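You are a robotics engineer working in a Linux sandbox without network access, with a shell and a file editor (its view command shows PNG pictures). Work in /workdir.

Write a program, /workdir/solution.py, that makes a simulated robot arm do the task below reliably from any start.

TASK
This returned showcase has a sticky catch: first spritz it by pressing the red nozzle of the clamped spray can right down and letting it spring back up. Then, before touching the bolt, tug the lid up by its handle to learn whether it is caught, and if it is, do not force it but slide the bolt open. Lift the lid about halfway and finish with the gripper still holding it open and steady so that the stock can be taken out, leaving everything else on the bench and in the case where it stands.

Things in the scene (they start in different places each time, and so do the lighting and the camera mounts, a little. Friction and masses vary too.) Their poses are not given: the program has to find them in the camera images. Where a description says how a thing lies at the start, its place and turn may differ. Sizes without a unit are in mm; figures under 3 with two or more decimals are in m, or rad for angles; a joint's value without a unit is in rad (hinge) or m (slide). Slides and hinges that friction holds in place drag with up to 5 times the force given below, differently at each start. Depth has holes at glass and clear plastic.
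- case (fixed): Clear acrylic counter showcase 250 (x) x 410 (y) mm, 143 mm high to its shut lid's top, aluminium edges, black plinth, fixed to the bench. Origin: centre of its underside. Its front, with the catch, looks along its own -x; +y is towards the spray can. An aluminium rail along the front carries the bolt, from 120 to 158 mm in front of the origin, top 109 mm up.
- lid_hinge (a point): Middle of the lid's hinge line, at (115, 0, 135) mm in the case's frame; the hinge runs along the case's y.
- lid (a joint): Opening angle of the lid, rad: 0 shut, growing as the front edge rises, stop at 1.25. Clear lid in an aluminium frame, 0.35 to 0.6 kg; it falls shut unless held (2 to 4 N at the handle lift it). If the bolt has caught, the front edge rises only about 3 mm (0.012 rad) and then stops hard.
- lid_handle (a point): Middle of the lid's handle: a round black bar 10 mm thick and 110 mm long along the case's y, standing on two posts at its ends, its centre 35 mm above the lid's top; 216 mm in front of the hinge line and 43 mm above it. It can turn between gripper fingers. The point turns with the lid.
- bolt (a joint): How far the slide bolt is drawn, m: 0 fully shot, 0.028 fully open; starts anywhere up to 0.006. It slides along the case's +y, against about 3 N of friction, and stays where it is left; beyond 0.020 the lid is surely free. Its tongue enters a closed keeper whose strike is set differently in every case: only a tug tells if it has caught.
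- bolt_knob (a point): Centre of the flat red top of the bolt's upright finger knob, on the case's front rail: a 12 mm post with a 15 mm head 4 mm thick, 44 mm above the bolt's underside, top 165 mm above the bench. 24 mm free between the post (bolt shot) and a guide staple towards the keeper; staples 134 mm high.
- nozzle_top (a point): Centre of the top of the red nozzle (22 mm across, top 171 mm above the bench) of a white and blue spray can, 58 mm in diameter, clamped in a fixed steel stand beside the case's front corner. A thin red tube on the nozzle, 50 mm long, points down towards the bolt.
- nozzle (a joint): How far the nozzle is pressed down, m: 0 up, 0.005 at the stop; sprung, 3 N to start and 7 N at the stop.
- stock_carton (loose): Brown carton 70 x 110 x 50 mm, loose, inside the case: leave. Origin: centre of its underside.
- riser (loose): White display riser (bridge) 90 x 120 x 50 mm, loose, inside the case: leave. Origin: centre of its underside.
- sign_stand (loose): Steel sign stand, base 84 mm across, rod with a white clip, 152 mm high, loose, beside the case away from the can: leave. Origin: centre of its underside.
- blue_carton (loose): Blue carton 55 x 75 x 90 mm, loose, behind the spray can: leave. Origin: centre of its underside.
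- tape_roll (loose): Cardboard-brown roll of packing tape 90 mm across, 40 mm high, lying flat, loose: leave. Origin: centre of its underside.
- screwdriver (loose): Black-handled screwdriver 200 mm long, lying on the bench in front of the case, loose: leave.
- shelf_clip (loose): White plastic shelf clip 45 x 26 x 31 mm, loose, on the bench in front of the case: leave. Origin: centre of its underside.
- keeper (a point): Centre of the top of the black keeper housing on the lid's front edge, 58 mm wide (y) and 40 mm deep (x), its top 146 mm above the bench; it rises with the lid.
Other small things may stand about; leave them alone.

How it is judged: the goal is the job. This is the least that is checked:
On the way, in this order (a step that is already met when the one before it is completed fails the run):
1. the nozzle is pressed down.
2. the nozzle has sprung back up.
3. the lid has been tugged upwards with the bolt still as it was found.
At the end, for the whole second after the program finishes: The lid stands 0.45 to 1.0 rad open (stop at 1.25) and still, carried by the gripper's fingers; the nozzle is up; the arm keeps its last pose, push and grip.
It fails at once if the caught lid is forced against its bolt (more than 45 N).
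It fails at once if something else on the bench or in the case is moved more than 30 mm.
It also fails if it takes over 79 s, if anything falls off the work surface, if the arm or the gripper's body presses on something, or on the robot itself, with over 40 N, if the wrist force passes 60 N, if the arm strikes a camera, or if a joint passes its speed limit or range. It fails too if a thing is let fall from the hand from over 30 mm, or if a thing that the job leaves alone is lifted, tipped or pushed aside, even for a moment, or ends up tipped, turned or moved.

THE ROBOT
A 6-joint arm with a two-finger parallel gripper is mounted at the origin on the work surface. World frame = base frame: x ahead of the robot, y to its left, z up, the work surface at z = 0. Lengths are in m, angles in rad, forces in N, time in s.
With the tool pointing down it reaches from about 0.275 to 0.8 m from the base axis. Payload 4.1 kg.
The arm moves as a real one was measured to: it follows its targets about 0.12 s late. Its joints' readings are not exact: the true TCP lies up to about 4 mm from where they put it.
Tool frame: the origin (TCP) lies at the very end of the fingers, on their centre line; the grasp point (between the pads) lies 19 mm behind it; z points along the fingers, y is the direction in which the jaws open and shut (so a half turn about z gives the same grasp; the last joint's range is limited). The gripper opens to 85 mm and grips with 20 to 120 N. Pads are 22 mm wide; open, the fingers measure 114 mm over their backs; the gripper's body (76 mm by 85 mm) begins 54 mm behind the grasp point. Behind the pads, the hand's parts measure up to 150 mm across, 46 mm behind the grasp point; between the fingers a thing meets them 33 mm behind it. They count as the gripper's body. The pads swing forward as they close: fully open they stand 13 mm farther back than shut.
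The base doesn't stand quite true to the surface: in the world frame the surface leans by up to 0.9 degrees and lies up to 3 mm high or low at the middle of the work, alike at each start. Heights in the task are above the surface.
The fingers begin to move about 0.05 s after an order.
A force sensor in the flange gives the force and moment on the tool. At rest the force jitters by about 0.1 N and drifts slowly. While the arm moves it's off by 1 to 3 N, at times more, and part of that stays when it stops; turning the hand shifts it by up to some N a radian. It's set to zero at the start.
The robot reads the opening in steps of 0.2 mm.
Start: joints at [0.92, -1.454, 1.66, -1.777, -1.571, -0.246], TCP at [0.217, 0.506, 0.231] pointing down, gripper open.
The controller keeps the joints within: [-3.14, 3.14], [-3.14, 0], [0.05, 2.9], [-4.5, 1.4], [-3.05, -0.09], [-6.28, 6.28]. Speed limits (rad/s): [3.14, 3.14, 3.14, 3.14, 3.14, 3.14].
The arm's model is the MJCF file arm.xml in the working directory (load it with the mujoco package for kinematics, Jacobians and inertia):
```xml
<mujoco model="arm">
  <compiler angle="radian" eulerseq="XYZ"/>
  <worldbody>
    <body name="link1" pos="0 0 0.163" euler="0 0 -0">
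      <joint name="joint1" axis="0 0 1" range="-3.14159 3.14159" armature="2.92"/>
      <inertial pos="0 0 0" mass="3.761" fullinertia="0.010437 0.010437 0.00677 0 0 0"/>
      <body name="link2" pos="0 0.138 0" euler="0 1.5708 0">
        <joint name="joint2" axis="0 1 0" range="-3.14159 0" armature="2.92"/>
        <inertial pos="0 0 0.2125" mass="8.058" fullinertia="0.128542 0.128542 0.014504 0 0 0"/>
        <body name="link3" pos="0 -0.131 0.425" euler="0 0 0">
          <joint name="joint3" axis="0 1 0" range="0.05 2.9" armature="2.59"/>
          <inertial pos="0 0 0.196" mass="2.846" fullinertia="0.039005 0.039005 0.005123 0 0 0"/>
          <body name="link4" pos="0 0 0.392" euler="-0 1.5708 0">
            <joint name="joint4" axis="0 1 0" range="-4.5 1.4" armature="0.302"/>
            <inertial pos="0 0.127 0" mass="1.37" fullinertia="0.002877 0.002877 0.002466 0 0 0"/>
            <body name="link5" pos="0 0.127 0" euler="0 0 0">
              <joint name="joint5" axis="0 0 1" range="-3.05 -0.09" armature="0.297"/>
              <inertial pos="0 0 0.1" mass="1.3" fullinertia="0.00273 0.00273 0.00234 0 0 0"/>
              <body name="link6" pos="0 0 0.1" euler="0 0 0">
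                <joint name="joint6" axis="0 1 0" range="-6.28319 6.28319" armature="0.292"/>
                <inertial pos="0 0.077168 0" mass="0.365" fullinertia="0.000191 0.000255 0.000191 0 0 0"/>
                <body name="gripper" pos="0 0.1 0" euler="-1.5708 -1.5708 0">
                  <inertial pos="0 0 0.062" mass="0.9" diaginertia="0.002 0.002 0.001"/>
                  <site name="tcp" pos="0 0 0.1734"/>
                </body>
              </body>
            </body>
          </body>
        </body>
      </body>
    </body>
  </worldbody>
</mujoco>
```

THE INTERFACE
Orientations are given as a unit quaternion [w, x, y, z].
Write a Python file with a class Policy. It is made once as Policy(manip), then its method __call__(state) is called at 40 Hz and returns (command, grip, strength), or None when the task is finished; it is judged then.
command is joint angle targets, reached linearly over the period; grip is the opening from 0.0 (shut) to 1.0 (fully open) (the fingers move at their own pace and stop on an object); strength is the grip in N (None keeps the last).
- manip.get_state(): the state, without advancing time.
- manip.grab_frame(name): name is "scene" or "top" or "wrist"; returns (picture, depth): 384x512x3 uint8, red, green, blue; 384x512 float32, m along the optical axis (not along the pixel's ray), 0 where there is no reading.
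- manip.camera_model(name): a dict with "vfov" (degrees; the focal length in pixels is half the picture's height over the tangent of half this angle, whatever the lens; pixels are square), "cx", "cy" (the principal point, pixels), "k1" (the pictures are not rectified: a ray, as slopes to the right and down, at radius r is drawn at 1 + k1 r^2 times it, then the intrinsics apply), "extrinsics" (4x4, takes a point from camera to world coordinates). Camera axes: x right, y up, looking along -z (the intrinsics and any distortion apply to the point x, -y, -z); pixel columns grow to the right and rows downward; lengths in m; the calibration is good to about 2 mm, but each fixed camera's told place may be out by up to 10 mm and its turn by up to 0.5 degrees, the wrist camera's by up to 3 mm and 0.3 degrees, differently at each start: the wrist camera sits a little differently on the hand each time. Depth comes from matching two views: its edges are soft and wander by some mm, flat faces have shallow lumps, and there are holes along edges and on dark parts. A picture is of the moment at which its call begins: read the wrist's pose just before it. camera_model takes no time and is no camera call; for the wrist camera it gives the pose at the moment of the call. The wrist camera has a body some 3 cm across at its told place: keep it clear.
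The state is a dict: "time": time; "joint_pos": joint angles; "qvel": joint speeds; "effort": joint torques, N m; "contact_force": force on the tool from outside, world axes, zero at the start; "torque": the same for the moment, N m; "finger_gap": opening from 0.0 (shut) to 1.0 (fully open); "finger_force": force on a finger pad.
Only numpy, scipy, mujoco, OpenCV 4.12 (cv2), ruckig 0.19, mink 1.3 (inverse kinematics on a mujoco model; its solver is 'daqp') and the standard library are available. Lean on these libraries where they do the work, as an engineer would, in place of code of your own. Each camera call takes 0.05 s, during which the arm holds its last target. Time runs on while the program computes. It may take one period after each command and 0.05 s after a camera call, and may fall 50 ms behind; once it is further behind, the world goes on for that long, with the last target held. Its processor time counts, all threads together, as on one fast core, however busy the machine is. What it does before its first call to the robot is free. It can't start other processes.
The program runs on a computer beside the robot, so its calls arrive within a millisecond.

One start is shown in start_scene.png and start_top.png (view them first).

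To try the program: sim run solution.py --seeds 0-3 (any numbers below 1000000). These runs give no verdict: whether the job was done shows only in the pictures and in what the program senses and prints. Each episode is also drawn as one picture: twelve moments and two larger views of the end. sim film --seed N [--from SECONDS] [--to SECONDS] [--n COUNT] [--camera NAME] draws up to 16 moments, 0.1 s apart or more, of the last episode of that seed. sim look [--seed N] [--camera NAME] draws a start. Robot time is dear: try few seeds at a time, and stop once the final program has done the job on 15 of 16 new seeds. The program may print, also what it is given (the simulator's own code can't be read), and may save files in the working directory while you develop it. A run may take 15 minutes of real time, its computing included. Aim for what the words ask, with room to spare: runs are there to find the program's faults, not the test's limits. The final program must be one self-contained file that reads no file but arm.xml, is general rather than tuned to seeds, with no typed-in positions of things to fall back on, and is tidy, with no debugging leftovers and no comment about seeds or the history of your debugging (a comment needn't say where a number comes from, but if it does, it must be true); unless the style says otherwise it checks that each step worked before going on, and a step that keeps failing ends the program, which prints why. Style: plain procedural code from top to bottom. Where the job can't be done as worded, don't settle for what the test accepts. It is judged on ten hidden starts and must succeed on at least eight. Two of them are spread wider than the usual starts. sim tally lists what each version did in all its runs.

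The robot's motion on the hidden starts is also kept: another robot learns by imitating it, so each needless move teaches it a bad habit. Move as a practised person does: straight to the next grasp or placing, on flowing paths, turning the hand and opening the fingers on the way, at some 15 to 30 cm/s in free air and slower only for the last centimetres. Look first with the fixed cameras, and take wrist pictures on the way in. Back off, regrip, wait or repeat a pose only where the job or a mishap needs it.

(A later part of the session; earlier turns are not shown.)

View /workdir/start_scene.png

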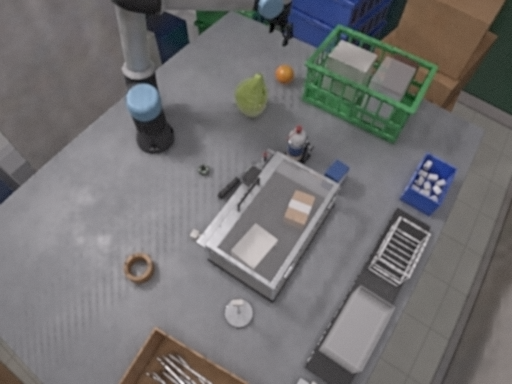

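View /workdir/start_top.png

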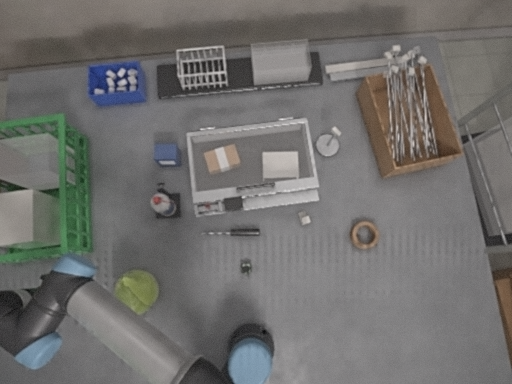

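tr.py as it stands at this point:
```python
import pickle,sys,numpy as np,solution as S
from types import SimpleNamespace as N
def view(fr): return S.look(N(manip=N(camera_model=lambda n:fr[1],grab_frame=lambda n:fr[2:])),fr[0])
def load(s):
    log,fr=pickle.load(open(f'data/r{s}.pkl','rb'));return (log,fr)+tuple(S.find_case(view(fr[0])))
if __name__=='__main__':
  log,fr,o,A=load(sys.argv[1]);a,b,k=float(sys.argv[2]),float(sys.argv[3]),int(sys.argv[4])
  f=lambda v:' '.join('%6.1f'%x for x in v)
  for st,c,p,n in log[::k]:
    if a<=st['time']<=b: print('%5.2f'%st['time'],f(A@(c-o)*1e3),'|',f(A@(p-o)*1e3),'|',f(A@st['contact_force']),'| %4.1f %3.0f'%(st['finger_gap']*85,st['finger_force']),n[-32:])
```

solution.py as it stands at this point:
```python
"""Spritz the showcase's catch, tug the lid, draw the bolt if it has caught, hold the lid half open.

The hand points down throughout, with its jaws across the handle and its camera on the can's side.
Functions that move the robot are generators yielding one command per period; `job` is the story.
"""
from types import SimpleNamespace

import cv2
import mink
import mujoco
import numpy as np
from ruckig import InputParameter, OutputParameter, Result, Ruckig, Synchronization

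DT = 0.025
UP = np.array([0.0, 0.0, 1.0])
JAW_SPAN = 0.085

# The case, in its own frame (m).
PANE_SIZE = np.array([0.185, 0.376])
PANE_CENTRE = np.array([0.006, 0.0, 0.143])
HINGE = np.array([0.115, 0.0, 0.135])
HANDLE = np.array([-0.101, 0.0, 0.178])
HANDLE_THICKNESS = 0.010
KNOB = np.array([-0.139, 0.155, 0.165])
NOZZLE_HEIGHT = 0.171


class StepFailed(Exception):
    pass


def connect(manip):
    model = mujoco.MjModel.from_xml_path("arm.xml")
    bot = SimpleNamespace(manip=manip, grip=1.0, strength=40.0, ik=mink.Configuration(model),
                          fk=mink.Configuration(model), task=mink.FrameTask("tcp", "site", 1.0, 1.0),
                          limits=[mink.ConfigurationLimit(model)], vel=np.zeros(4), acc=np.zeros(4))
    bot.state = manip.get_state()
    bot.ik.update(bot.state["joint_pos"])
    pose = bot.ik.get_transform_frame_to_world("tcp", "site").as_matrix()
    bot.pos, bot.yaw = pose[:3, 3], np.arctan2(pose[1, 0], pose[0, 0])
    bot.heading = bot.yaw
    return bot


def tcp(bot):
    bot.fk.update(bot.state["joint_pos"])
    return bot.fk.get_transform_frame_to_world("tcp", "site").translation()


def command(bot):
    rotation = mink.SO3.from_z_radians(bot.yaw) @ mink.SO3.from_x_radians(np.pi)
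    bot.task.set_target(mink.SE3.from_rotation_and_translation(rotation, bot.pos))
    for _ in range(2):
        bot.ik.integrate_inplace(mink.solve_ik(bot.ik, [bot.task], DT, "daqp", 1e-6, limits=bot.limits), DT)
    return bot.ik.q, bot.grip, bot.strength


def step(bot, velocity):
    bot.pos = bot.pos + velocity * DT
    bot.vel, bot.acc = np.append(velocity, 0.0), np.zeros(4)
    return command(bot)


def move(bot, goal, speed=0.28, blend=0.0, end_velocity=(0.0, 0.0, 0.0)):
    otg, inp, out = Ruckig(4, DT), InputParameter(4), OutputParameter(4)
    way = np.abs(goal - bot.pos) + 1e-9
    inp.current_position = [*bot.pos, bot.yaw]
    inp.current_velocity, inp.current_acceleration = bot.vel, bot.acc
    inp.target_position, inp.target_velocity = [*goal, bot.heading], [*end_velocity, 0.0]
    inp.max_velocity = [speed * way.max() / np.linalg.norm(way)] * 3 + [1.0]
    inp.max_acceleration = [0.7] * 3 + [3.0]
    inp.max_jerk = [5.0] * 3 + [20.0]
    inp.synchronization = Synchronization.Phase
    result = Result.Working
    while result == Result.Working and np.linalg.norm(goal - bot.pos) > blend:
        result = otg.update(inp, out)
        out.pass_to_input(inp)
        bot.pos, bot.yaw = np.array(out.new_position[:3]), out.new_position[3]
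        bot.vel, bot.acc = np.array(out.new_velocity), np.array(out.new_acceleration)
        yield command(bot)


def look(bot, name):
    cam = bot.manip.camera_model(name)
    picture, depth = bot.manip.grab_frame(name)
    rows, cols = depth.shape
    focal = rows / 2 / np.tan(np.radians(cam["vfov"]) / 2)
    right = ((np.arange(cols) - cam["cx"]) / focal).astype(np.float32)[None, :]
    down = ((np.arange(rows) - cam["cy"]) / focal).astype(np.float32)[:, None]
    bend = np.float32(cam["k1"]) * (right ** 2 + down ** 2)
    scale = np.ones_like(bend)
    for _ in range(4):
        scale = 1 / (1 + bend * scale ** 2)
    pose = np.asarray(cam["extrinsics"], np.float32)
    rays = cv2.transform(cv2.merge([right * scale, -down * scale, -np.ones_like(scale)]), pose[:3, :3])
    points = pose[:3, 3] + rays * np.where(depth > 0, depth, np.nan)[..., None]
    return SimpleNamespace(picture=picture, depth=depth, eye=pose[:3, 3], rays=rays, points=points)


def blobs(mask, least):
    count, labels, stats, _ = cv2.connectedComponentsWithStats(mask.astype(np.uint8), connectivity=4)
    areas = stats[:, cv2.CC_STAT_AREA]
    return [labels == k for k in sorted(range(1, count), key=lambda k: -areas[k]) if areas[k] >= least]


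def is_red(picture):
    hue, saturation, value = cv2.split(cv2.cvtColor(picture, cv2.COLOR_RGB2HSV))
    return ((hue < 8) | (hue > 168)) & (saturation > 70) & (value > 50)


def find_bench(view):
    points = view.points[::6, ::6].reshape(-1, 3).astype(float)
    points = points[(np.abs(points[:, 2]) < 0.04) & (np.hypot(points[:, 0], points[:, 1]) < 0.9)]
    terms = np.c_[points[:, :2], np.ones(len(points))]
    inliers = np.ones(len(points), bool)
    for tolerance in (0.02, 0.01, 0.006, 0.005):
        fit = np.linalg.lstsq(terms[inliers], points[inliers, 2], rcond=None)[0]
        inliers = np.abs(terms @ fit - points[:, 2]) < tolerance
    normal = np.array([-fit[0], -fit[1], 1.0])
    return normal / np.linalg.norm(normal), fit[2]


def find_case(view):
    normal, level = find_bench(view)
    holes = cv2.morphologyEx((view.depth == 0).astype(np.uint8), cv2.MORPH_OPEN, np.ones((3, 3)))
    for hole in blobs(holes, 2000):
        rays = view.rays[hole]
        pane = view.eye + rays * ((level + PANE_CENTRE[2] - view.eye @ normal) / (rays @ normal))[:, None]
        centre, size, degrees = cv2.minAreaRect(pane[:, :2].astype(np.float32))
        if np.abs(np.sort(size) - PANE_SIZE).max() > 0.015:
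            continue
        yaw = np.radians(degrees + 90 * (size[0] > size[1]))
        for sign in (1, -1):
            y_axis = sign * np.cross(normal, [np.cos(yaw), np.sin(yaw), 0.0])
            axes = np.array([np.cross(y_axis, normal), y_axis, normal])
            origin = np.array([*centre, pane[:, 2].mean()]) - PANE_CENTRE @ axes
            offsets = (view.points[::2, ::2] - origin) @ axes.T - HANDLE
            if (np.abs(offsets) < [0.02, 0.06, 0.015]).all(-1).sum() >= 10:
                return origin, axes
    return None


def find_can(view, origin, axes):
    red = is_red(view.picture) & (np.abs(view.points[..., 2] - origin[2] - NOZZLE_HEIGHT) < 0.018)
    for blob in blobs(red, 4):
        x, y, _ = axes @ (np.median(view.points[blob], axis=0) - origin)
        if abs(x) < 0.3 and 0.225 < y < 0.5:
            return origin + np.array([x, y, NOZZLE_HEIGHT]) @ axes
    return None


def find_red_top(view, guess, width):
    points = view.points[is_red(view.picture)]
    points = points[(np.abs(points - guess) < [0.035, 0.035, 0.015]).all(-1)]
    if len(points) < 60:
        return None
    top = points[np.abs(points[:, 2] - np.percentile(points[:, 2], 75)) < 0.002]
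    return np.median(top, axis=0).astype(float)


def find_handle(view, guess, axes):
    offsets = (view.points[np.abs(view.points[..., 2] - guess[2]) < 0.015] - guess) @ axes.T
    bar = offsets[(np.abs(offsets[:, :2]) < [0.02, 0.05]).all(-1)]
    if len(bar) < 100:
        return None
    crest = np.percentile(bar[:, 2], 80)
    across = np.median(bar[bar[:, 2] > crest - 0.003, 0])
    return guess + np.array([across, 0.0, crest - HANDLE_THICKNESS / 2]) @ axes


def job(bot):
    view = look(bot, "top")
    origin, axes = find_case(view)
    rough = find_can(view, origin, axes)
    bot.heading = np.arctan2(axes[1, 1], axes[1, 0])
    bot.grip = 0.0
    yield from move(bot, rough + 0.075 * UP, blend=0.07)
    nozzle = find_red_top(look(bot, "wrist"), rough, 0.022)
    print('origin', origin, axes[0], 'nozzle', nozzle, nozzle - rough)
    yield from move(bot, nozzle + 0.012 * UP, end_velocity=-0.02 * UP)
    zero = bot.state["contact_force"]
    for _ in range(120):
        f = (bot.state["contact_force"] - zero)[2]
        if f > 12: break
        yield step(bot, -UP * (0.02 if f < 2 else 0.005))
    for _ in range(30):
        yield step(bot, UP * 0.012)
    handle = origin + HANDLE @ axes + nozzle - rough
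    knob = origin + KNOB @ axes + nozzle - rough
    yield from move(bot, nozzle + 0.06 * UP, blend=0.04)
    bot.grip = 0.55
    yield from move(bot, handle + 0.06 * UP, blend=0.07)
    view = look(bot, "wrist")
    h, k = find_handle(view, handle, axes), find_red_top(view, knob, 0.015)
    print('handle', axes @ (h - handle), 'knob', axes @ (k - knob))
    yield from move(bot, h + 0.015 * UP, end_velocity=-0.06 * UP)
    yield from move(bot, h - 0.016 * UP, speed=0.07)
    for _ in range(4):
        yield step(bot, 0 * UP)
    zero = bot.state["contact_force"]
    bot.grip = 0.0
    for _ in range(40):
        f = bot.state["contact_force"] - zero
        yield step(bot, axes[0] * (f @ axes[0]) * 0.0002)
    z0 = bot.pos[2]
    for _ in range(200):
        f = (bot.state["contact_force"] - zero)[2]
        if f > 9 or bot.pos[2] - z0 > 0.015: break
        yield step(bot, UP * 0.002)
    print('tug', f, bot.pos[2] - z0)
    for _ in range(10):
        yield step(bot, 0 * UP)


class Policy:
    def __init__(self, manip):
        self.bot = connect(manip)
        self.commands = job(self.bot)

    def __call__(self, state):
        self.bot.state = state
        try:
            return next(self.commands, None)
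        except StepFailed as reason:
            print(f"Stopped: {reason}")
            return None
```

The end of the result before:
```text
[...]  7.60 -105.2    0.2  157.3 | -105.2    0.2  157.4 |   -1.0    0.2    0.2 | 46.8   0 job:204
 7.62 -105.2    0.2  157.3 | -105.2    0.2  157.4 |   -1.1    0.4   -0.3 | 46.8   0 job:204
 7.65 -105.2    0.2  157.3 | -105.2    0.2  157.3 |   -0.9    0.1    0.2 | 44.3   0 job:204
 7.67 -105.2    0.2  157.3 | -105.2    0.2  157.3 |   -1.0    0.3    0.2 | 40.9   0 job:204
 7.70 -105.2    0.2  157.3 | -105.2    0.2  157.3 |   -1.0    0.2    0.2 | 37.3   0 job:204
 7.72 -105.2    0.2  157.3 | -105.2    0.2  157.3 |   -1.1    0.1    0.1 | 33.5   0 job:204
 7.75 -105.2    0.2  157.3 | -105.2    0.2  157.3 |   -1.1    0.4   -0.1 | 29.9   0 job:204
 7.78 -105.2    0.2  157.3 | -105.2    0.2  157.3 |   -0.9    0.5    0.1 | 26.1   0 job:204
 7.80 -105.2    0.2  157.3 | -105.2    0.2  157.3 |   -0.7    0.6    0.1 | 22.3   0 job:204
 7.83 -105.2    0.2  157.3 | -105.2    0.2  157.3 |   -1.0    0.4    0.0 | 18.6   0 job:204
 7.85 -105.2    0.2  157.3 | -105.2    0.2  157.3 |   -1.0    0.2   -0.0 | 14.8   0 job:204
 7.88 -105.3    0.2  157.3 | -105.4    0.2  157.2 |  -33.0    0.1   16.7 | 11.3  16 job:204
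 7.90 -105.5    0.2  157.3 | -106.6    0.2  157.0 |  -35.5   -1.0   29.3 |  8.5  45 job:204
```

```bash
cd /workdir; cat > c.py <<'E'
from tr import *
import cv2
np.set_printoptions(precision=2,suppress=True,linewidth=160)
log,fr,o,A=load(0);rows=[]
for f in fr[1:]:
    v=view(f);h=v.points[...,2];c=cv2.applyColorMap(np.clip((np.nan_to_num(h)-.09)/.2*255,0,255).astype('u1'),cv2.COLORMAP_TURBO);c[v.depth==0]=0
    rows.append(np.hstack([v.picture[...,::-1],c]))
cv2.imwrite('pics/z.png',cv2.resize(np.vstack(rows),None,fx=1.7,fy=1.7,interpolation=cv2.INTER_NEAREST))
T=np.array([[0,.9559,.2936,.074],[1,0,0,-.0018],[0,.2936,-.9559,-.1422],[0,0,0,1]])
F=fr[1:]+[('wrist',)+pickle.load(open(f'data/s{i}.pkl','rb'))['wrist'] for i in range(8)]
for f in F:
    v=view((f[0],dict(f[1],extrinsics=T))+tuple(f[2:]));P=v.points.reshape(-1,3)*1e3
    P=P[(abs(P[:,0])<20)&(P[:,2]<5)&(P[:,2]>-40)]
    L,R=P[P[:,1]<0],P[P[:,1]>0]
    print(len(L),len(R),np.array([(np.percentile(L[:,1],q)+np.percentile(R[:,1],100-q))/2 for q in (5,25,50,75,95)]),np.median(P[:,1]).round(2),'x',np.percentile(P[:,0],[5,50,75,90]),'z',np.percentile(P[:,2],[95,99]),np.percentile(R[:,1],[2,98]))
E
python c.py
```

View /workdir/pics/z.png

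```text
904 1318 [-0.7  -0.22 -0.54 -0.25 -0.01] 1.3 x [-7.28  7.44  8.56  8.89] z [-8.2  -0.55] [ 0.18 15.27]
1339 1586 [ 0.38 -0.35  0.2   1.32  1.35] 24.59 x [-10.35   4.98   8.36   8.74] z [-8.66 -1.89] [24.44 37.67]
1222 1457 [1.18 0.62 1.24 1.48 1.48] 43.83 x [-11.14   4.32   8.07   8.7 ] z [-15.76  -2.9 ] [43.61 62.35]
1447 1481 [-1.66 -1.8  -1.57 -1.52 -1.5 ] 40.72 x [-11.19   4.14   8.03   8.73] z [-15.08  -3.58] [40.78 61.25]
1454 1413 [1.45 1.1  0.86 0.86 0.85] -41.37 x [-12.35   3.3    7.13   7.81] z [-14.68  -3.04] [43.09 66.6 ]
1424 1362 [0.39 0.46 0.58 0.56 0.56] -41.78 x [-9.81  5.35  9.43 10.16] z [-15.41  -3.85] [42.88 60.63]
1531 1676 [0.91 0.35 0.44 0.48 0.49] 42.82 x [-9.36  5.8   9.72 10.54] z [-13.03  -2.65] [42.73 71.17]
1444 1587 [1.15 0.84 1.12 1.17 1.15] 43.34 x [-8.42  7.12 11.48 12.19] z [-14.    -3.67] [43.2  67.58]
1200 1416 [1.5  1.22 1.37 1.4  1.38] 43.61 x [-10.09   5.12   9.57  10.2 ] z [-16.44  -2.94] [43.38 61.96]
1475 1404 [-0.65 -0.47 -0.38 -0.39 -0.41] -42.7 x [-10.4    4.97   9.2    9.97] z [-15.56  -2.87] [41.89 64.41]
```

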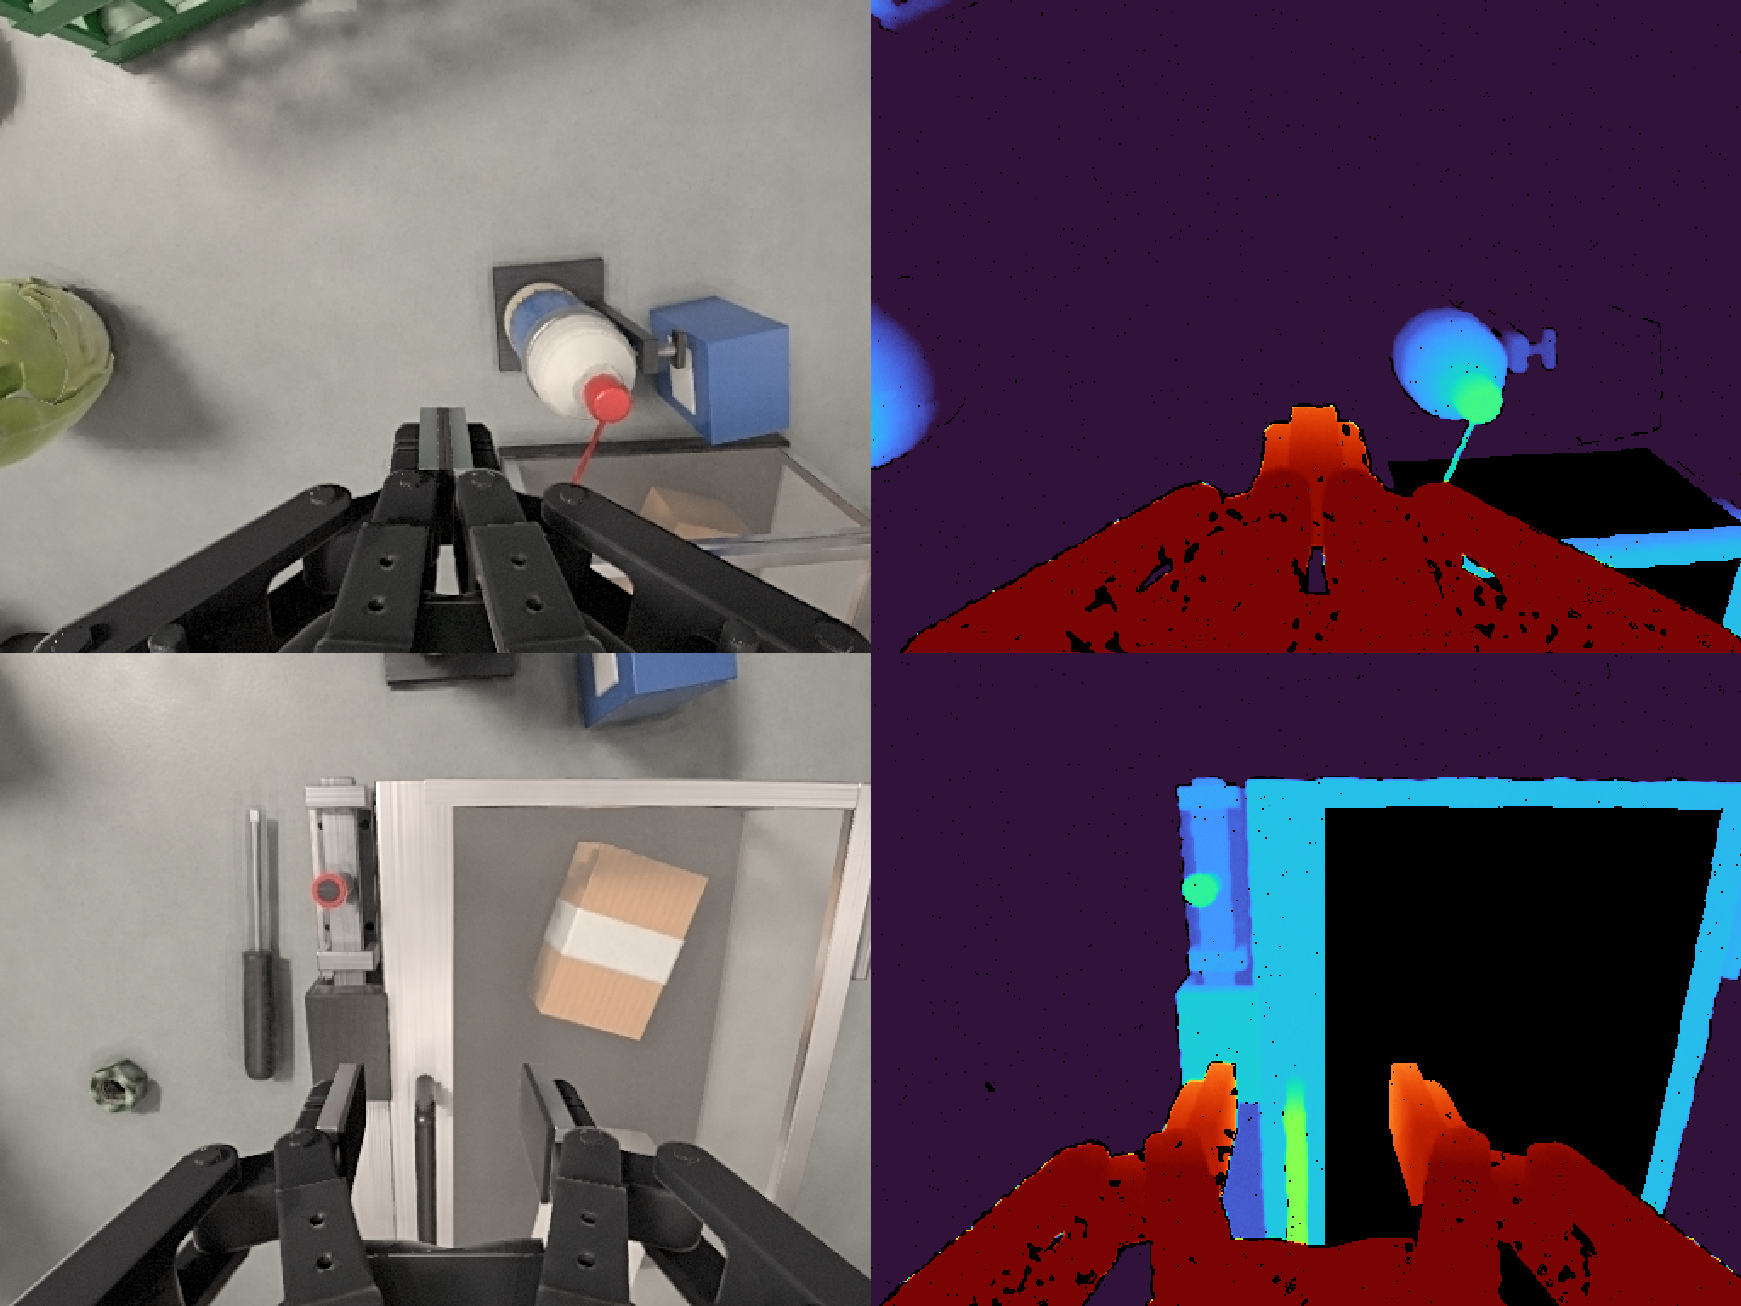

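```bash
cd /workdir; cat > solution.py <<'E'
"""Spritz the showcase's catch, tug the lid, draw the bolt if it has caught, hold the lid half open.

The hand points down throughout. At the case its jaws open across the handle and its camera is on
the can's side. Functions that move the robot are generators that yield one command per period;
`job` puts them in order. `axes` holds the case's x, y and z directions as rows. Units: m, rad, N, s.
"""
from types import SimpleNamespace

import cv2
import mink
import mujoco
import numpy as np
from ruckig import InputParameter, OutputParameter, Result, Ruckig, Synchronization

DT = 0.025
TRIES = 3
UP = np.array([0.0, 0.0, 1.0])
STILL = np.zeros(3)

# The hand.
JAW_SPAN = 0.085
PAD_WIDTH = 0.022
GRIP_FORCE = 40.0
GIVE = 0.00025  # m/s per N with which the hand yields to a load

# The things; points are in the case's frame.
PANE_SIZE = np.array([0.185, 0.376])  # the lid's clear part, as measured in depth pictures
PANE_CENTRE = np.array([0.006, 0.0, 0.143])
HINGE = np.array([0.115, 0.0, 0.135])
HANDLE = np.array([-0.101, 0.0, 0.178])
HANDLE_THICKNESS = 0.010
KNOB_MID_TRAVEL = np.array([-0.139, 0.164, 0.165])
KNOB_WIDTH = 0.015
BOLT_TRAVEL = 0.028
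BOLT_FREE = 0.020
NOZZLE_HEIGHT = 0.171
NOZZLE_WIDTH = 0.022
NOZZLE_STROKE = 0.005

# The job.
PRESS_FORCE = 12.0  # the nozzle meets its stop at 7 N
TUG_FORCE = 11.0  # a free lid rises with 4 N at most
TUG_RISE = 0.008  # a caught lid rises about 3 mm
BOLT_FORCE = 26.0  # the bolt drags with 15 N at most
GRASP_DEPTH = 0.017  # of the fingertips below the handle's axis
OPEN_ANGLE = 0.66


class StepFailed(Exception):
    """A step did not work; the message says why."""


# ---------------------------------------------------------------- moving

def connect(manip):
    """The robot's record: its last state, commanded motion and gap, and the heading to turn to."""
    model = mujoco.MjModel.from_xml_path("arm.xml")
    bot = SimpleNamespace(manip=manip, ik=mink.Configuration(model), fk=mink.Configuration(model),
                          task=mink.FrameTask("tcp", "site", position_cost=1.0, orientation_cost=1.0),
                          limits=[mink.ConfigurationLimit(model)],
                          vel=np.zeros(4), acc=np.zeros(4), gap=JAW_SPAN, camera_shift=0.0)
    bot.state = manip.get_state()
    bot.ik.update(bot.state["joint_pos"])
    pose = hand_pose(bot)
    bot.pos = pose[:3, 3]
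    bot.yaw = bot.heading = bearing(pose[:3, 0])
    return bot


def bearing(vector):
    return np.arctan2(vector[1], vector[0])


def hand_pose(bot):
    bot.fk.update(bot.state["joint_pos"])
    return bot.fk.get_transform_frame_to_world("tcp", "site").as_matrix()


def tcp(bot):
    return hand_pose(bot)[:3, 3]


def force(bot):
    return np.array(bot.state["contact_force"])


def command(bot):
    """The command for the hand's present target."""
    rotation = mink.SO3.from_z_radians(bot.yaw) @ mink.SO3.from_x_radians(np.pi)
    bot.task.set_target(mink.SE3.from_rotation_and_translation(rotation, bot.pos))
    for _ in range(2):
        speeds = mink.solve_ik(bot.ik, [bot.task], DT, "daqp", damping=1e-6, limits=bot.limits)
        bot.ik.integrate_inplace(speeds, DT)
    return bot.ik.q, bot.gap / JAW_SPAN, GRIP_FORCE


def step(bot, velocity):
    """The command for one period at the given velocity."""
    bot.pos = bot.pos + velocity * DT
    bot.vel, bot.acc = np.append(velocity, 0.0), np.zeros(4)
    return command(bot)


def move(bot, goal, speed=0.28, blend=0.0, end_velocity=STILL):
    """Head for the goal, turning on the way; hand over to the next move `blend` short of it."""
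    planner, inp, out = Ruckig(4, DT), InputParameter(4), OutputParameter(4)
    way = np.abs(goal - bot.pos) + 1e-9
    inp.current_position = [*bot.pos, bot.yaw]
    inp.current_velocity, inp.current_acceleration = bot.vel, bot.acc
    inp.target_position, inp.target_velocity = [*goal, bot.heading], [*end_velocity, 0.0]
    inp.max_velocity = [speed * way.max() / np.linalg.norm(way)] * 3 + [1.2]
    inp.max_acceleration = [0.7] * 3 + [4.0]
    inp.max_jerk = [5.0] * 3 + [25.0]
    inp.synchronization = Synchronization.Phase
    result = Result.Working
    while result == Result.Working and np.linalg.norm(goal - bot.pos) >= blend:
        result = planner.update(inp, out)
        out.pass_to_input(inp)
        bot.pos, bot.yaw = np.array(out.new_position[:3]), out.new_position[3]
        bot.vel, bot.acc = np.array(out.new_velocity), np.array(out.new_acceleration)
        yield command(bot)


def push(bot, direction, speed, limit, zero, most_force):
    """Creep until level with the point `limit` or resisted by `most_force`; return the forces met."""
    met = [(zero - force(bot)) @ direction]
    while met[-1] < most_force and (limit - bot.pos) @ direction > 0:
        yield step(bot, speed * direction)
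        met.append((zero - force(bot)) @ direction)
    return met


# ---------------------------------------------------------------- seeing

def look(bot, name):
    """A picture with each pixel's ray and point in the world (NaN where there is no depth)."""
    cam = bot.manip.camera_model(name)
    picture, depth = bot.manip.grab_frame(name)
    pose = np.array(cam["extrinsics"], np.float32)
    if name == "wrist":
        pose[:3, 3] += bot.camera_shift * pose[:3, 0]
    rows, cols = depth.shape
    focal = rows / 2 / np.tan(np.radians(cam["vfov"]) / 2)
    right = ((np.arange(cols) - cam["cx"]) / focal).astype(np.float32)[None, :]
    down = ((np.arange(rows) - cam["cy"]) / focal).astype(np.float32)[:, None]
    bend = np.float32(cam["k1"]) * (right ** 2 + down ** 2)
    scale = np.ones_like(bend)
    for _ in range(4):
        scale = 1 / (1 + bend * scale ** 2)
    rays = cv2.transform(cv2.merge([right * scale, -down * scale, -np.ones_like(scale)]), pose[:3, :3])
    points = pose[:3, 3] + rays * np.where(depth > 0, depth, np.nan)[..., None]
    return SimpleNamespace(picture=picture, depth=depth, eye=pose[:3, 3], rays=rays, points=points)


def in_box(view, centre, axes, half_size):
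    """The mask of the pixels whose points lie in a box."""
    offsets = cv2.transform(view.points, np.c_[axes, -axes @ centre])
    return np.logical_and.reduce([np.abs(offsets[..., k]) < half_size[k] for k in range(3)])


def blobs(mask, least_width, least_area):
    """The mask's patches, largest first, without thin parts and specks; sizes in pixels."""
    mask = cv2.morphologyEx(mask.astype(np.uint8), cv2.MORPH_OPEN, np.ones((least_width, least_width)))
    count, labels, stats, _ = cv2.connectedComponentsWithStats(mask, connectivity=4)
    areas = stats[:, cv2.CC_STAT_AREA]
    return [labels == k for k in sorted(range(1, count), key=lambda k: -areas[k]) if areas[k] >= least_area]


def find_camera_shift(view, hand):
    """The sideways shift of the wrist camera that puts the open pads evenly about the TCP."""
    fingers = in_box(view, hand[:3, 3] - 0.02 * hand[:3, 2], hand[:3, :3].T, [0.02, 0.07, 0.02])
    across = (view.points[fingers] - hand[:3, 3]) @ hand[:3, 1]
    left, right = -across[across < 0], across[across > 0]
    if min(len(left), len(right)) < 200:
        return 0.0
    return float(np.clip((np.percentile(left, 15) - np.percentile(right, 15)) / 2, -0.004, 0.004))


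def find_bench(view):
    """The bench's normal and its level along it."""
    points = view.points[::6, ::6].reshape(-1, 3).astype(float)
    points = points[(np.abs(points[:, 2]) < 0.04) & (np.hypot(points[:, 0], points[:, 1]) < 0.9)]
    terms = np.c_[points[:, :2], np.ones(len(points))]
    inliers = np.ones(len(points), bool)
    for tolerance in (0.02, 0.01, 0.006, 0.005):
        fit = np.linalg.lstsq(terms[inliers], points[inliers, 2], rcond=None)[0]
        inliers = np.abs(terms @ fit - points[:, 2]) < tolerance
    normal = np.array([-fit[0], -fit[1], 1.0])
    return normal / np.linalg.norm(normal), fit[2]


def find_case(view):
    """The case's origin and axes, or None: its pane is a hole in the depth, its handle marks the front."""
    normal, level = find_bench(view)
    for hole in blobs(view.depth == 0, 3, 2000):
        rays = view.rays[hole]
        pane = view.eye + rays * ((level + PANE_CENTRE[2] - view.eye @ normal) / (rays @ normal))[:, None]
        centre, size, degrees = cv2.minAreaRect(pane[:, :2].astype(np.float32))
        if np.abs(np.sort(size) - PANE_SIZE).max() > 0.012:
            continue
        yaw = np.radians(degrees + 90 * (size[0] > size[1]))
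        for sign in (1, -1):
            y_axis = sign * np.cross(normal, [np.cos(yaw), np.sin(yaw), 0.0])
            axes = np.array([np.cross(y_axis, normal), y_axis, normal])
            origin = np.array([*centre, pane[:, 2].mean()]) - PANE_CENTRE @ axes
            if in_box(view, origin + HANDLE @ axes, axes, [0.02, 0.06, 0.015]).sum() >= 30:
                return origin, axes
    return None


def find_can(view, origin, axes):
    """The nozzle's top in a fixed camera, or None: the reddest thing of its height beside the case."""
    beside = origin + np.array([-0.05, 0.34, NOZZLE_HEIGHT]) @ axes
    tops = blobs(in_box(view, beside, axes, [0.2, 0.12, 0.014]), 3, 12)
    if not tops:
        return None
    top = max(tops, key=lambda blob: view.picture[blob].mean(axis=0) @ [1.0, -0.5, -0.5])
    x, y, _ = axes @ (np.median(view.points[top], axis=0) - origin)
    return origin + np.array([x, y, NOZZLE_HEIGHT]) @ axes


def find_round_top(view, guess, axes, width, height_doubt):
    """The centre of a flat round top of the given width near the guess, or None."""
    for blob in blobs(in_box(view, guess, axes, [0.045, 0.045, height_doubt]), 5, 100):
        points = view.points[blob]
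        top = points[np.abs(points[:, 2] - np.sort(points[:, 2])[-60]) < 0.003]
        centre, radius = cv2.minEnclosingCircle(top[:, :2].astype(np.float32))
        if 0.7 < 2 * radius / width < 1.5:
            return np.array([*centre, np.median(top[:, 2])])
    return None


def find_handle(view, guess, axes):
    """The guess moved sideways and up or down onto the handle's axis, or None."""
    bars = blobs(in_box(view, guess, axes, [0.02, 0.05, 0.015]), 5, 150)
    if not bars:
        return None
    bar = (view.points[bars[0]] - guess) @ axes.T
    crest = np.percentile(bar[:, 2], 80)
    across = np.median(bar[bar[:, 2] > crest - 0.003, 0])
    return guess + np.array([across, 0.0, crest - HANDLE_THICKNESS / 2]) @ axes


# ---------------------------------------------------------------- the steps

def survey(bot):
    """The case's origin and axes and the nozzle's top, as one fixed camera sees them."""
    for name in ("top", "scene") * TRIES:
        view = look(bot, name)
        case = find_case(view)
        nozzle = find_can(view, *case) if case else None
        if nozzle is not None:
            return *case, nozzle
    raise StepFailed("the fixed cameras do not show the case with the spray can beside it")


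def sight_nozzle(bot, guess, axes):
    """Head for the nozzle and locate it on the way in, or failing that from clear above it."""
    yield from move(bot, guess + 0.075 * UP, blend=0.08)
    for _ in range(TRIES):
        nozzle = find_round_top(look(bot, "wrist"), guess, axes, NOZZLE_WIDTH, 0.022)
        if nozzle is not None:
            return nozzle
        yield from move(bot, guess + 0.11 * UP)
    raise StepFailed("the wrist camera does not show the nozzle")


def press_nozzle(bot, nozzle):
    """Press with the shut fingertips and ease off; tell whether it met its stop and sprang back."""
    yield from move(bot, nozzle + 0.010 * UP, end_velocity=-0.02 * UP)
    zero, lowest = force(bot), nozzle - (NOZZLE_STROKE + 0.008) * UP
    yield from push(bot, -UP, 0.02, nozzle - 0.002 * UP, zero, 2.5)
    met = yield from push(bot, -UP, 0.007, lowest, zero, PRESS_FORCE)
    felt = [(tcp(bot)[2], force(bot)[2])]
    clear = felt[0][0] + NOZZLE_STROKE + 0.0045
    while bot.pos[2] < clear:
        yield step(bot, 0.015 * UP)
        felt.append((tcp(bot)[2], force(bot)[2]))
    heights, loads = np.transpose(felt)
    followed = heights[loads > loads[-1] + 1.5]
    stroke = np.ptp(followed) if len(followed) else 0.0
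    print(f"Nozzle pressed with {met[-1]:.0f} N; it sprang back {stroke * 1000:.1f} mm.")
    return met[-1] >= PRESS_FORCE and stroke > 0.8 * NOZZLE_STROKE


def spritz(bot, guess, axes):
    """Work the spray can; return where its nozzle is."""
    bot.gap = 0.0
    for _ in range(TRIES):
        nozzle = yield from sight_nozzle(bot, guess, axes)
        worked = yield from press_nozzle(bot, nozzle)
        yield from move(bot, nozzle + 0.06 * UP, blend=0.04 if worked else 0.0)
        if worked:
            return nozzle
    raise StepFailed("the nozzle does not go right down and spring back")


def sight_handle_and_knob(bot, origin, axes):
    """Head for the handle, opening the fingers, and locate it and the bolt's knob on the way in."""
    guess = origin + HANDLE @ axes
    bot.gap = 0.04
    yield from move(bot, guess + 0.055 * UP, blend=0.075)
    for _ in range(TRIES):
        view = look(bot, "wrist")
        handle = find_handle(view, guess, axes)
        knob = find_round_top(view, origin + KNOB_MID_TRAVEL @ axes, axes, KNOB_WIDTH, 0.011)
        if handle is not None and knob is not None:
            return handle, knob
        yield from move(bot, guess + 0.055 * UP + 0.07 * axes[1])
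    raise StepFailed("the wrist camera does not show both the handle and the bolt's knob")


def holds_handle(bot):
    gap = bot.state["finger_gap"] * JAW_SPAN
    return abs(gap - HANDLE_THICKNESS) < 0.005 and bot.state["finger_force"] > GRIP_FORCE / 4


def release_handle(bot, handle):
    """Open the fingers and rise clear of the bar."""
    bot.gap = 0.03
    for _ in range(4):
        yield step(bot, STILL)
    yield from move(bot, handle + 0.035 * UP, blend=0.025)


def grip_handle(bot, handle, origin, axes):
    """Straddle the bar and close gently, yielding to it; return the unloaded force reading."""
    for _ in range(TRIES):
        bot.gap = 0.026
        yield from move(bot, handle + 0.016 * UP, end_velocity=-0.07 * UP)
        yield from move(bot, handle - GRASP_DEPTH * UP, speed=0.08)
        for bot.gap in np.linspace(0.024, 0.016, 6):
            yield step(bot, STILL)
        zero = force(bot)
        for bot.gap in np.linspace(0.0155, 0.0, 26):
            yield step(bot, GIVE * (force(bot) - zero))
        if holds_handle(bot):
            return zero
        yield from release_handle(bot, handle)
        handle, _ = yield from sight_handle_and_knob(bot, origin, axes)
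    raise StepFailed("the fingers do not get hold of the handle")


def lever(axes, angle):
    """From the hinge to the handle when the lid stands at the given angle."""
    return mink.SO3.from_y_radians(angle).apply(HANDLE - HINGE) @ axes


def tug(bot, zero, axes):
    """Pull gently. Return the angle a free lid has reached; set a caught one down and return None."""
    shut = tcp(bot)
    swing = np.cross(axes[1], lever(axes, 0.0))
    radius = np.linalg.norm(swing)
    way = swing / radius
    met = yield from push(bot, way, 0.007, shut + TUG_RISE * way, zero, TUG_FORCE)
    if not holds_handle(bot):
        raise StepFailed("the handle slipped from the fingers in the tug")
    caught = met[-1] >= TUG_FORCE
    print(f"Tug: {(tcp(bot) - shut) @ way * 1000:.1f} mm at {met[-1]:.0f} N; "
          f"the lid is {'caught' if caught else 'free'}.")
    if caught:
        yield from move(bot, shut, speed=0.02)
        return None
    return (bot.pos - shut) @ way / radius


def push_bolt(bot, knob, axes):
    """Drop the shut fingers in on the keeper's side of the knob, push it to its stop and rise."""
    along = axes[1]
    touch = knob - (KNOB_WIDTH + PAD_WIDTH) / 2 * along - 0.011 * UP
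    behind = touch - 0.007 * along
    above = behind + 0.022 * UP
    yield from move(bot, above, blend=0.09, end_velocity=-0.06 * UP)
    bot.gap = 0.0
    yield from move(bot, above, end_velocity=-0.06 * UP)
    yield from move(bot, behind, speed=0.07)
    zero = force(bot)
    met = yield from push(bot, along, 0.03, touch + BOLT_FREE * along, zero, BOLT_FORCE)
    at_stop = min(np.median(met[-12:]) + 6.0, BOLT_FORCE)
    yield from push(bot, along, 0.008, touch + (BOLT_TRAVEL + 0.006) * along, zero, at_stop)
    yield from move(bot, bot.pos - 0.008 * along, blend=0.004)
    yield from move(bot, bot.pos - 0.015 * along + 0.055 * UP, blend=0.035)


def raise_lid(bot, angle, zero, axes):
    """Carry the handle round the hinge to the open angle, yielding along the lid, and come to rest."""
    planner, inp, out = Ruckig(1, DT), InputParameter(1), OutputParameter(1)
    radius = np.linalg.norm(HANDLE - HINGE)
    hinge = bot.pos - lever(axes, angle)
    inp.current_position, inp.current_velocity = [angle], [np.linalg.norm(bot.vel) / radius]
    inp.target_position = [OPEN_ANGLE]
    inp.max_velocity, inp.max_acceleration, inp.max_jerk = [0.6], [1.2], [6.0]
    while angle < OPEN_ANGLE - 1e-6:
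        planner.update(inp, out)
        out.pass_to_input(inp)
        before, angle = lever(axes, angle), out.new_position[0]
        outward = before / radius
        relief = GIVE * ((force(bot) - zero) @ outward) * outward
        yield step(bot, (lever(axes, angle) - before) / DT + relief)
    for _ in range(12):
        yield step(bot, STILL)
    if not holds_handle(bot):
        raise StepFailed("the handle slipped from the fingers as the lid rose")
    arm = tcp(bot) - hinge
    reached = np.arctan2(np.cross(lever(axes, 0.0), arm) @ axes[1], lever(axes, 0.0) @ arm)
    if abs(reached - OPEN_ANGLE) > 0.1:
        raise StepFailed(f"the lid stopped at {reached:.2f} rad")
    print(f"Holding the lid {reached:.2f} rad open.")


def job(bot):
    origin, axes, can = survey(bot)
    bot.camera_shift = find_camera_shift(look(bot, "wrist"), hand_pose(bot))

    # Turn towards the handle's heading only as far as leaves the nozzle unhidden by the fingers.
    bot.heading = min(bearing(axes[1]), bearing(can - bot.pos) + np.radians(112))
    nozzle = yield from spritz(bot, can, axes)

    # The fixed camera errs by about as much at the case as it did at the nozzle.
    origin = origin + nozzle - can
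    bot.heading = bearing(axes[1])
    handle, knob = yield from sight_handle_and_knob(bot, origin, axes)
    zero = yield from grip_handle(bot, handle, origin, axes)
    angle = yield from tug(bot, zero, axes)

    if angle is None:
        yield from release_handle(bot, handle)
        knob_as_found = knob
        for _ in range(TRIES):
            yield from push_bolt(bot, knob, axes)
            handle, knob = yield from sight_handle_and_knob(bot, origin, axes)
            drawn = (knob - knob_as_found) @ axes[1]
            print(f"Bolt drawn by {drawn * 1000:.1f} mm.")
            if drawn > BOLT_FREE:
                break
        else:
            raise StepFailed("the bolt does not slide open")
        zero = yield from grip_handle(bot, handle, origin, axes)
        angle = yield from tug(bot, zero, axes)
        if angle is None:
            raise StepFailed("the lid is still caught with the bolt drawn")

    yield from raise_lid(bot, angle, zero, axes)


class Policy:
    def __init__(self, manip):
        self.bot = connect(manip)
        self.commands = job(self.bot)

    def __call__(self, state):
        self.bot.state = state
        try:
            return next(self.commands, None)
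        except StepFailed as reason:
            print(f"Stopped: {reason}.")
            return None
E
cat > c.py <<'E'
from tr import *
import time
np.set_printoptions(precision=4,suppress=True,linewidth=160)
for i in range(8):
    d=pickle.load(open(f'data/s{i}.pkl','rb'))
    for n in ('top','scene'):
        t=time.process_time();v=view((n,)+d[n]);o,A=S.find_case(v);c=S.find_can(v,o,A);print(i,n,o,A@(c-o),round(time.process_time()-t,3))
    m=S.in_box(v,np.array([.6,.6,.2]),np.eye(3),[.25,.12,.2]);P=v.points[m];P=P[P[:,2]>.1];print('crate',np.percentile(P,[1,99],axis=0).ravel())
    b=S.connect(N(get_state=lambda:d['state']));print(S.find_camera_shift(view(('wrist',)+d['wrist']),S.hand_pose(b)))
log,fr,o,A=load(0);c=S.find_can(view(fr[0]),o,A);n=S.find_round_top(view(fr[1]),c,A,.022,.022);print(n);o2=o+n-c
v=view(fr[2]);print(A@(S.find_handle(v,o2+S.HANDLE@A,A)-o),A@(S.find_round_top(v,o2+S.KNOB_MID_TRAVEL@A,A,.015,.011)-o))
E
sed -i 's/S.look(N(/S.look(N(camera_shift=0,/' tr.py; python c.py
```

```text
0 top [ 0.5993 -0.0901  0.0048] [-0.0935  0.3161  0.171 ] 0.075
0 scene [ 0.5879 -0.0918  0.0167] [-0.0834  0.3113  0.171 ] 0.031
crate [0.352  0.5017 0.1016 0.7754 0.7145 0.2216]
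-0.0015171415092830945
1 top [ 0.6098 -0.043  -0.0056] [-0.1085  0.3051  0.171 ] 0.03
1 scene [ 0.6197 -0.0566 -0.0005] [-0.1033  0.3014  0.171 ] 0.019
crate [0.3544 0.5062 0.1016 0.7784 0.7165 0.2025]
0.0015061173345812286
2 top [ 0.5394 -0.2193  0.0079] [-0.0973  0.3134  0.171 ] 0.01
2 scene [ 0.5275 -0.2112  0.0001] [-0.094   0.3099  0.171 ] 0.011
crate [0.3519 0.5141 0.101  0.775  0.7157 0.2061]
-0.0008843365644422112
3 top [ 0.5585 -0.1423  0.0055] [-0.1142  0.3052  0.171 ] 0.014
3 scene [ 0.5574 -0.1356 -0.0026] [-0.1088  0.3002  0.171 ] 0.01
crate [0.3521 0.5093 0.1035 0.7748 0.7155 0.1953]
-0.0005955598104604894
4 top [ 0.6248 -0.0866 -0.0025] [-0.0977  0.3015  0.171 ] 0.01
4 scene [ 0.6245 -0.0849  0.0055] [-0.0958  0.2984  0.171 ] 0.01
crate [0.3522 0.5088 0.1011 0.7689 0.7163 0.2076]
-0.0005184093638435465
5 top [ 0.5847 -0.1169  0.0002] [-0.1129  0.3031  0.171 ] 0.009
5 scene [ 0.5851 -0.1214  0.0024] [-0.1116  0.298   0.171 ] 0.009
crate [0.3513 0.5015 0.1023 0.7737 0.7163 0.2015]
-0.001200515282148932
6 top [ 0.5673 -0.0283  0.0028] [-0.0898  0.3066  0.171 ] 0.009
6 scene [ 0.5726 -0.0236  0.0036] [-0.0841  0.3115  0.171 ] 0.008
crate [0.3515 0.5082 0.1013 0.7744 0.7164 0.2059]
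-0.0014080073991704113
7 top [0.5935 0.0177 0.0029] [-0.1063  0.3126  0.171 ] 0.012
7 scene [0.5892 0.0245 0.0011] [-0.1042  0.3118  0.171 ] 0.009
crate [0.3517 0.51   0.101  0.7743 0.7163 0.2037]
0.00037182567809598485
[0.592  0.2386 0.1691]
[-0.1052 -0.0027  0.1733] [-0.145   0.1451  0.1601]
```

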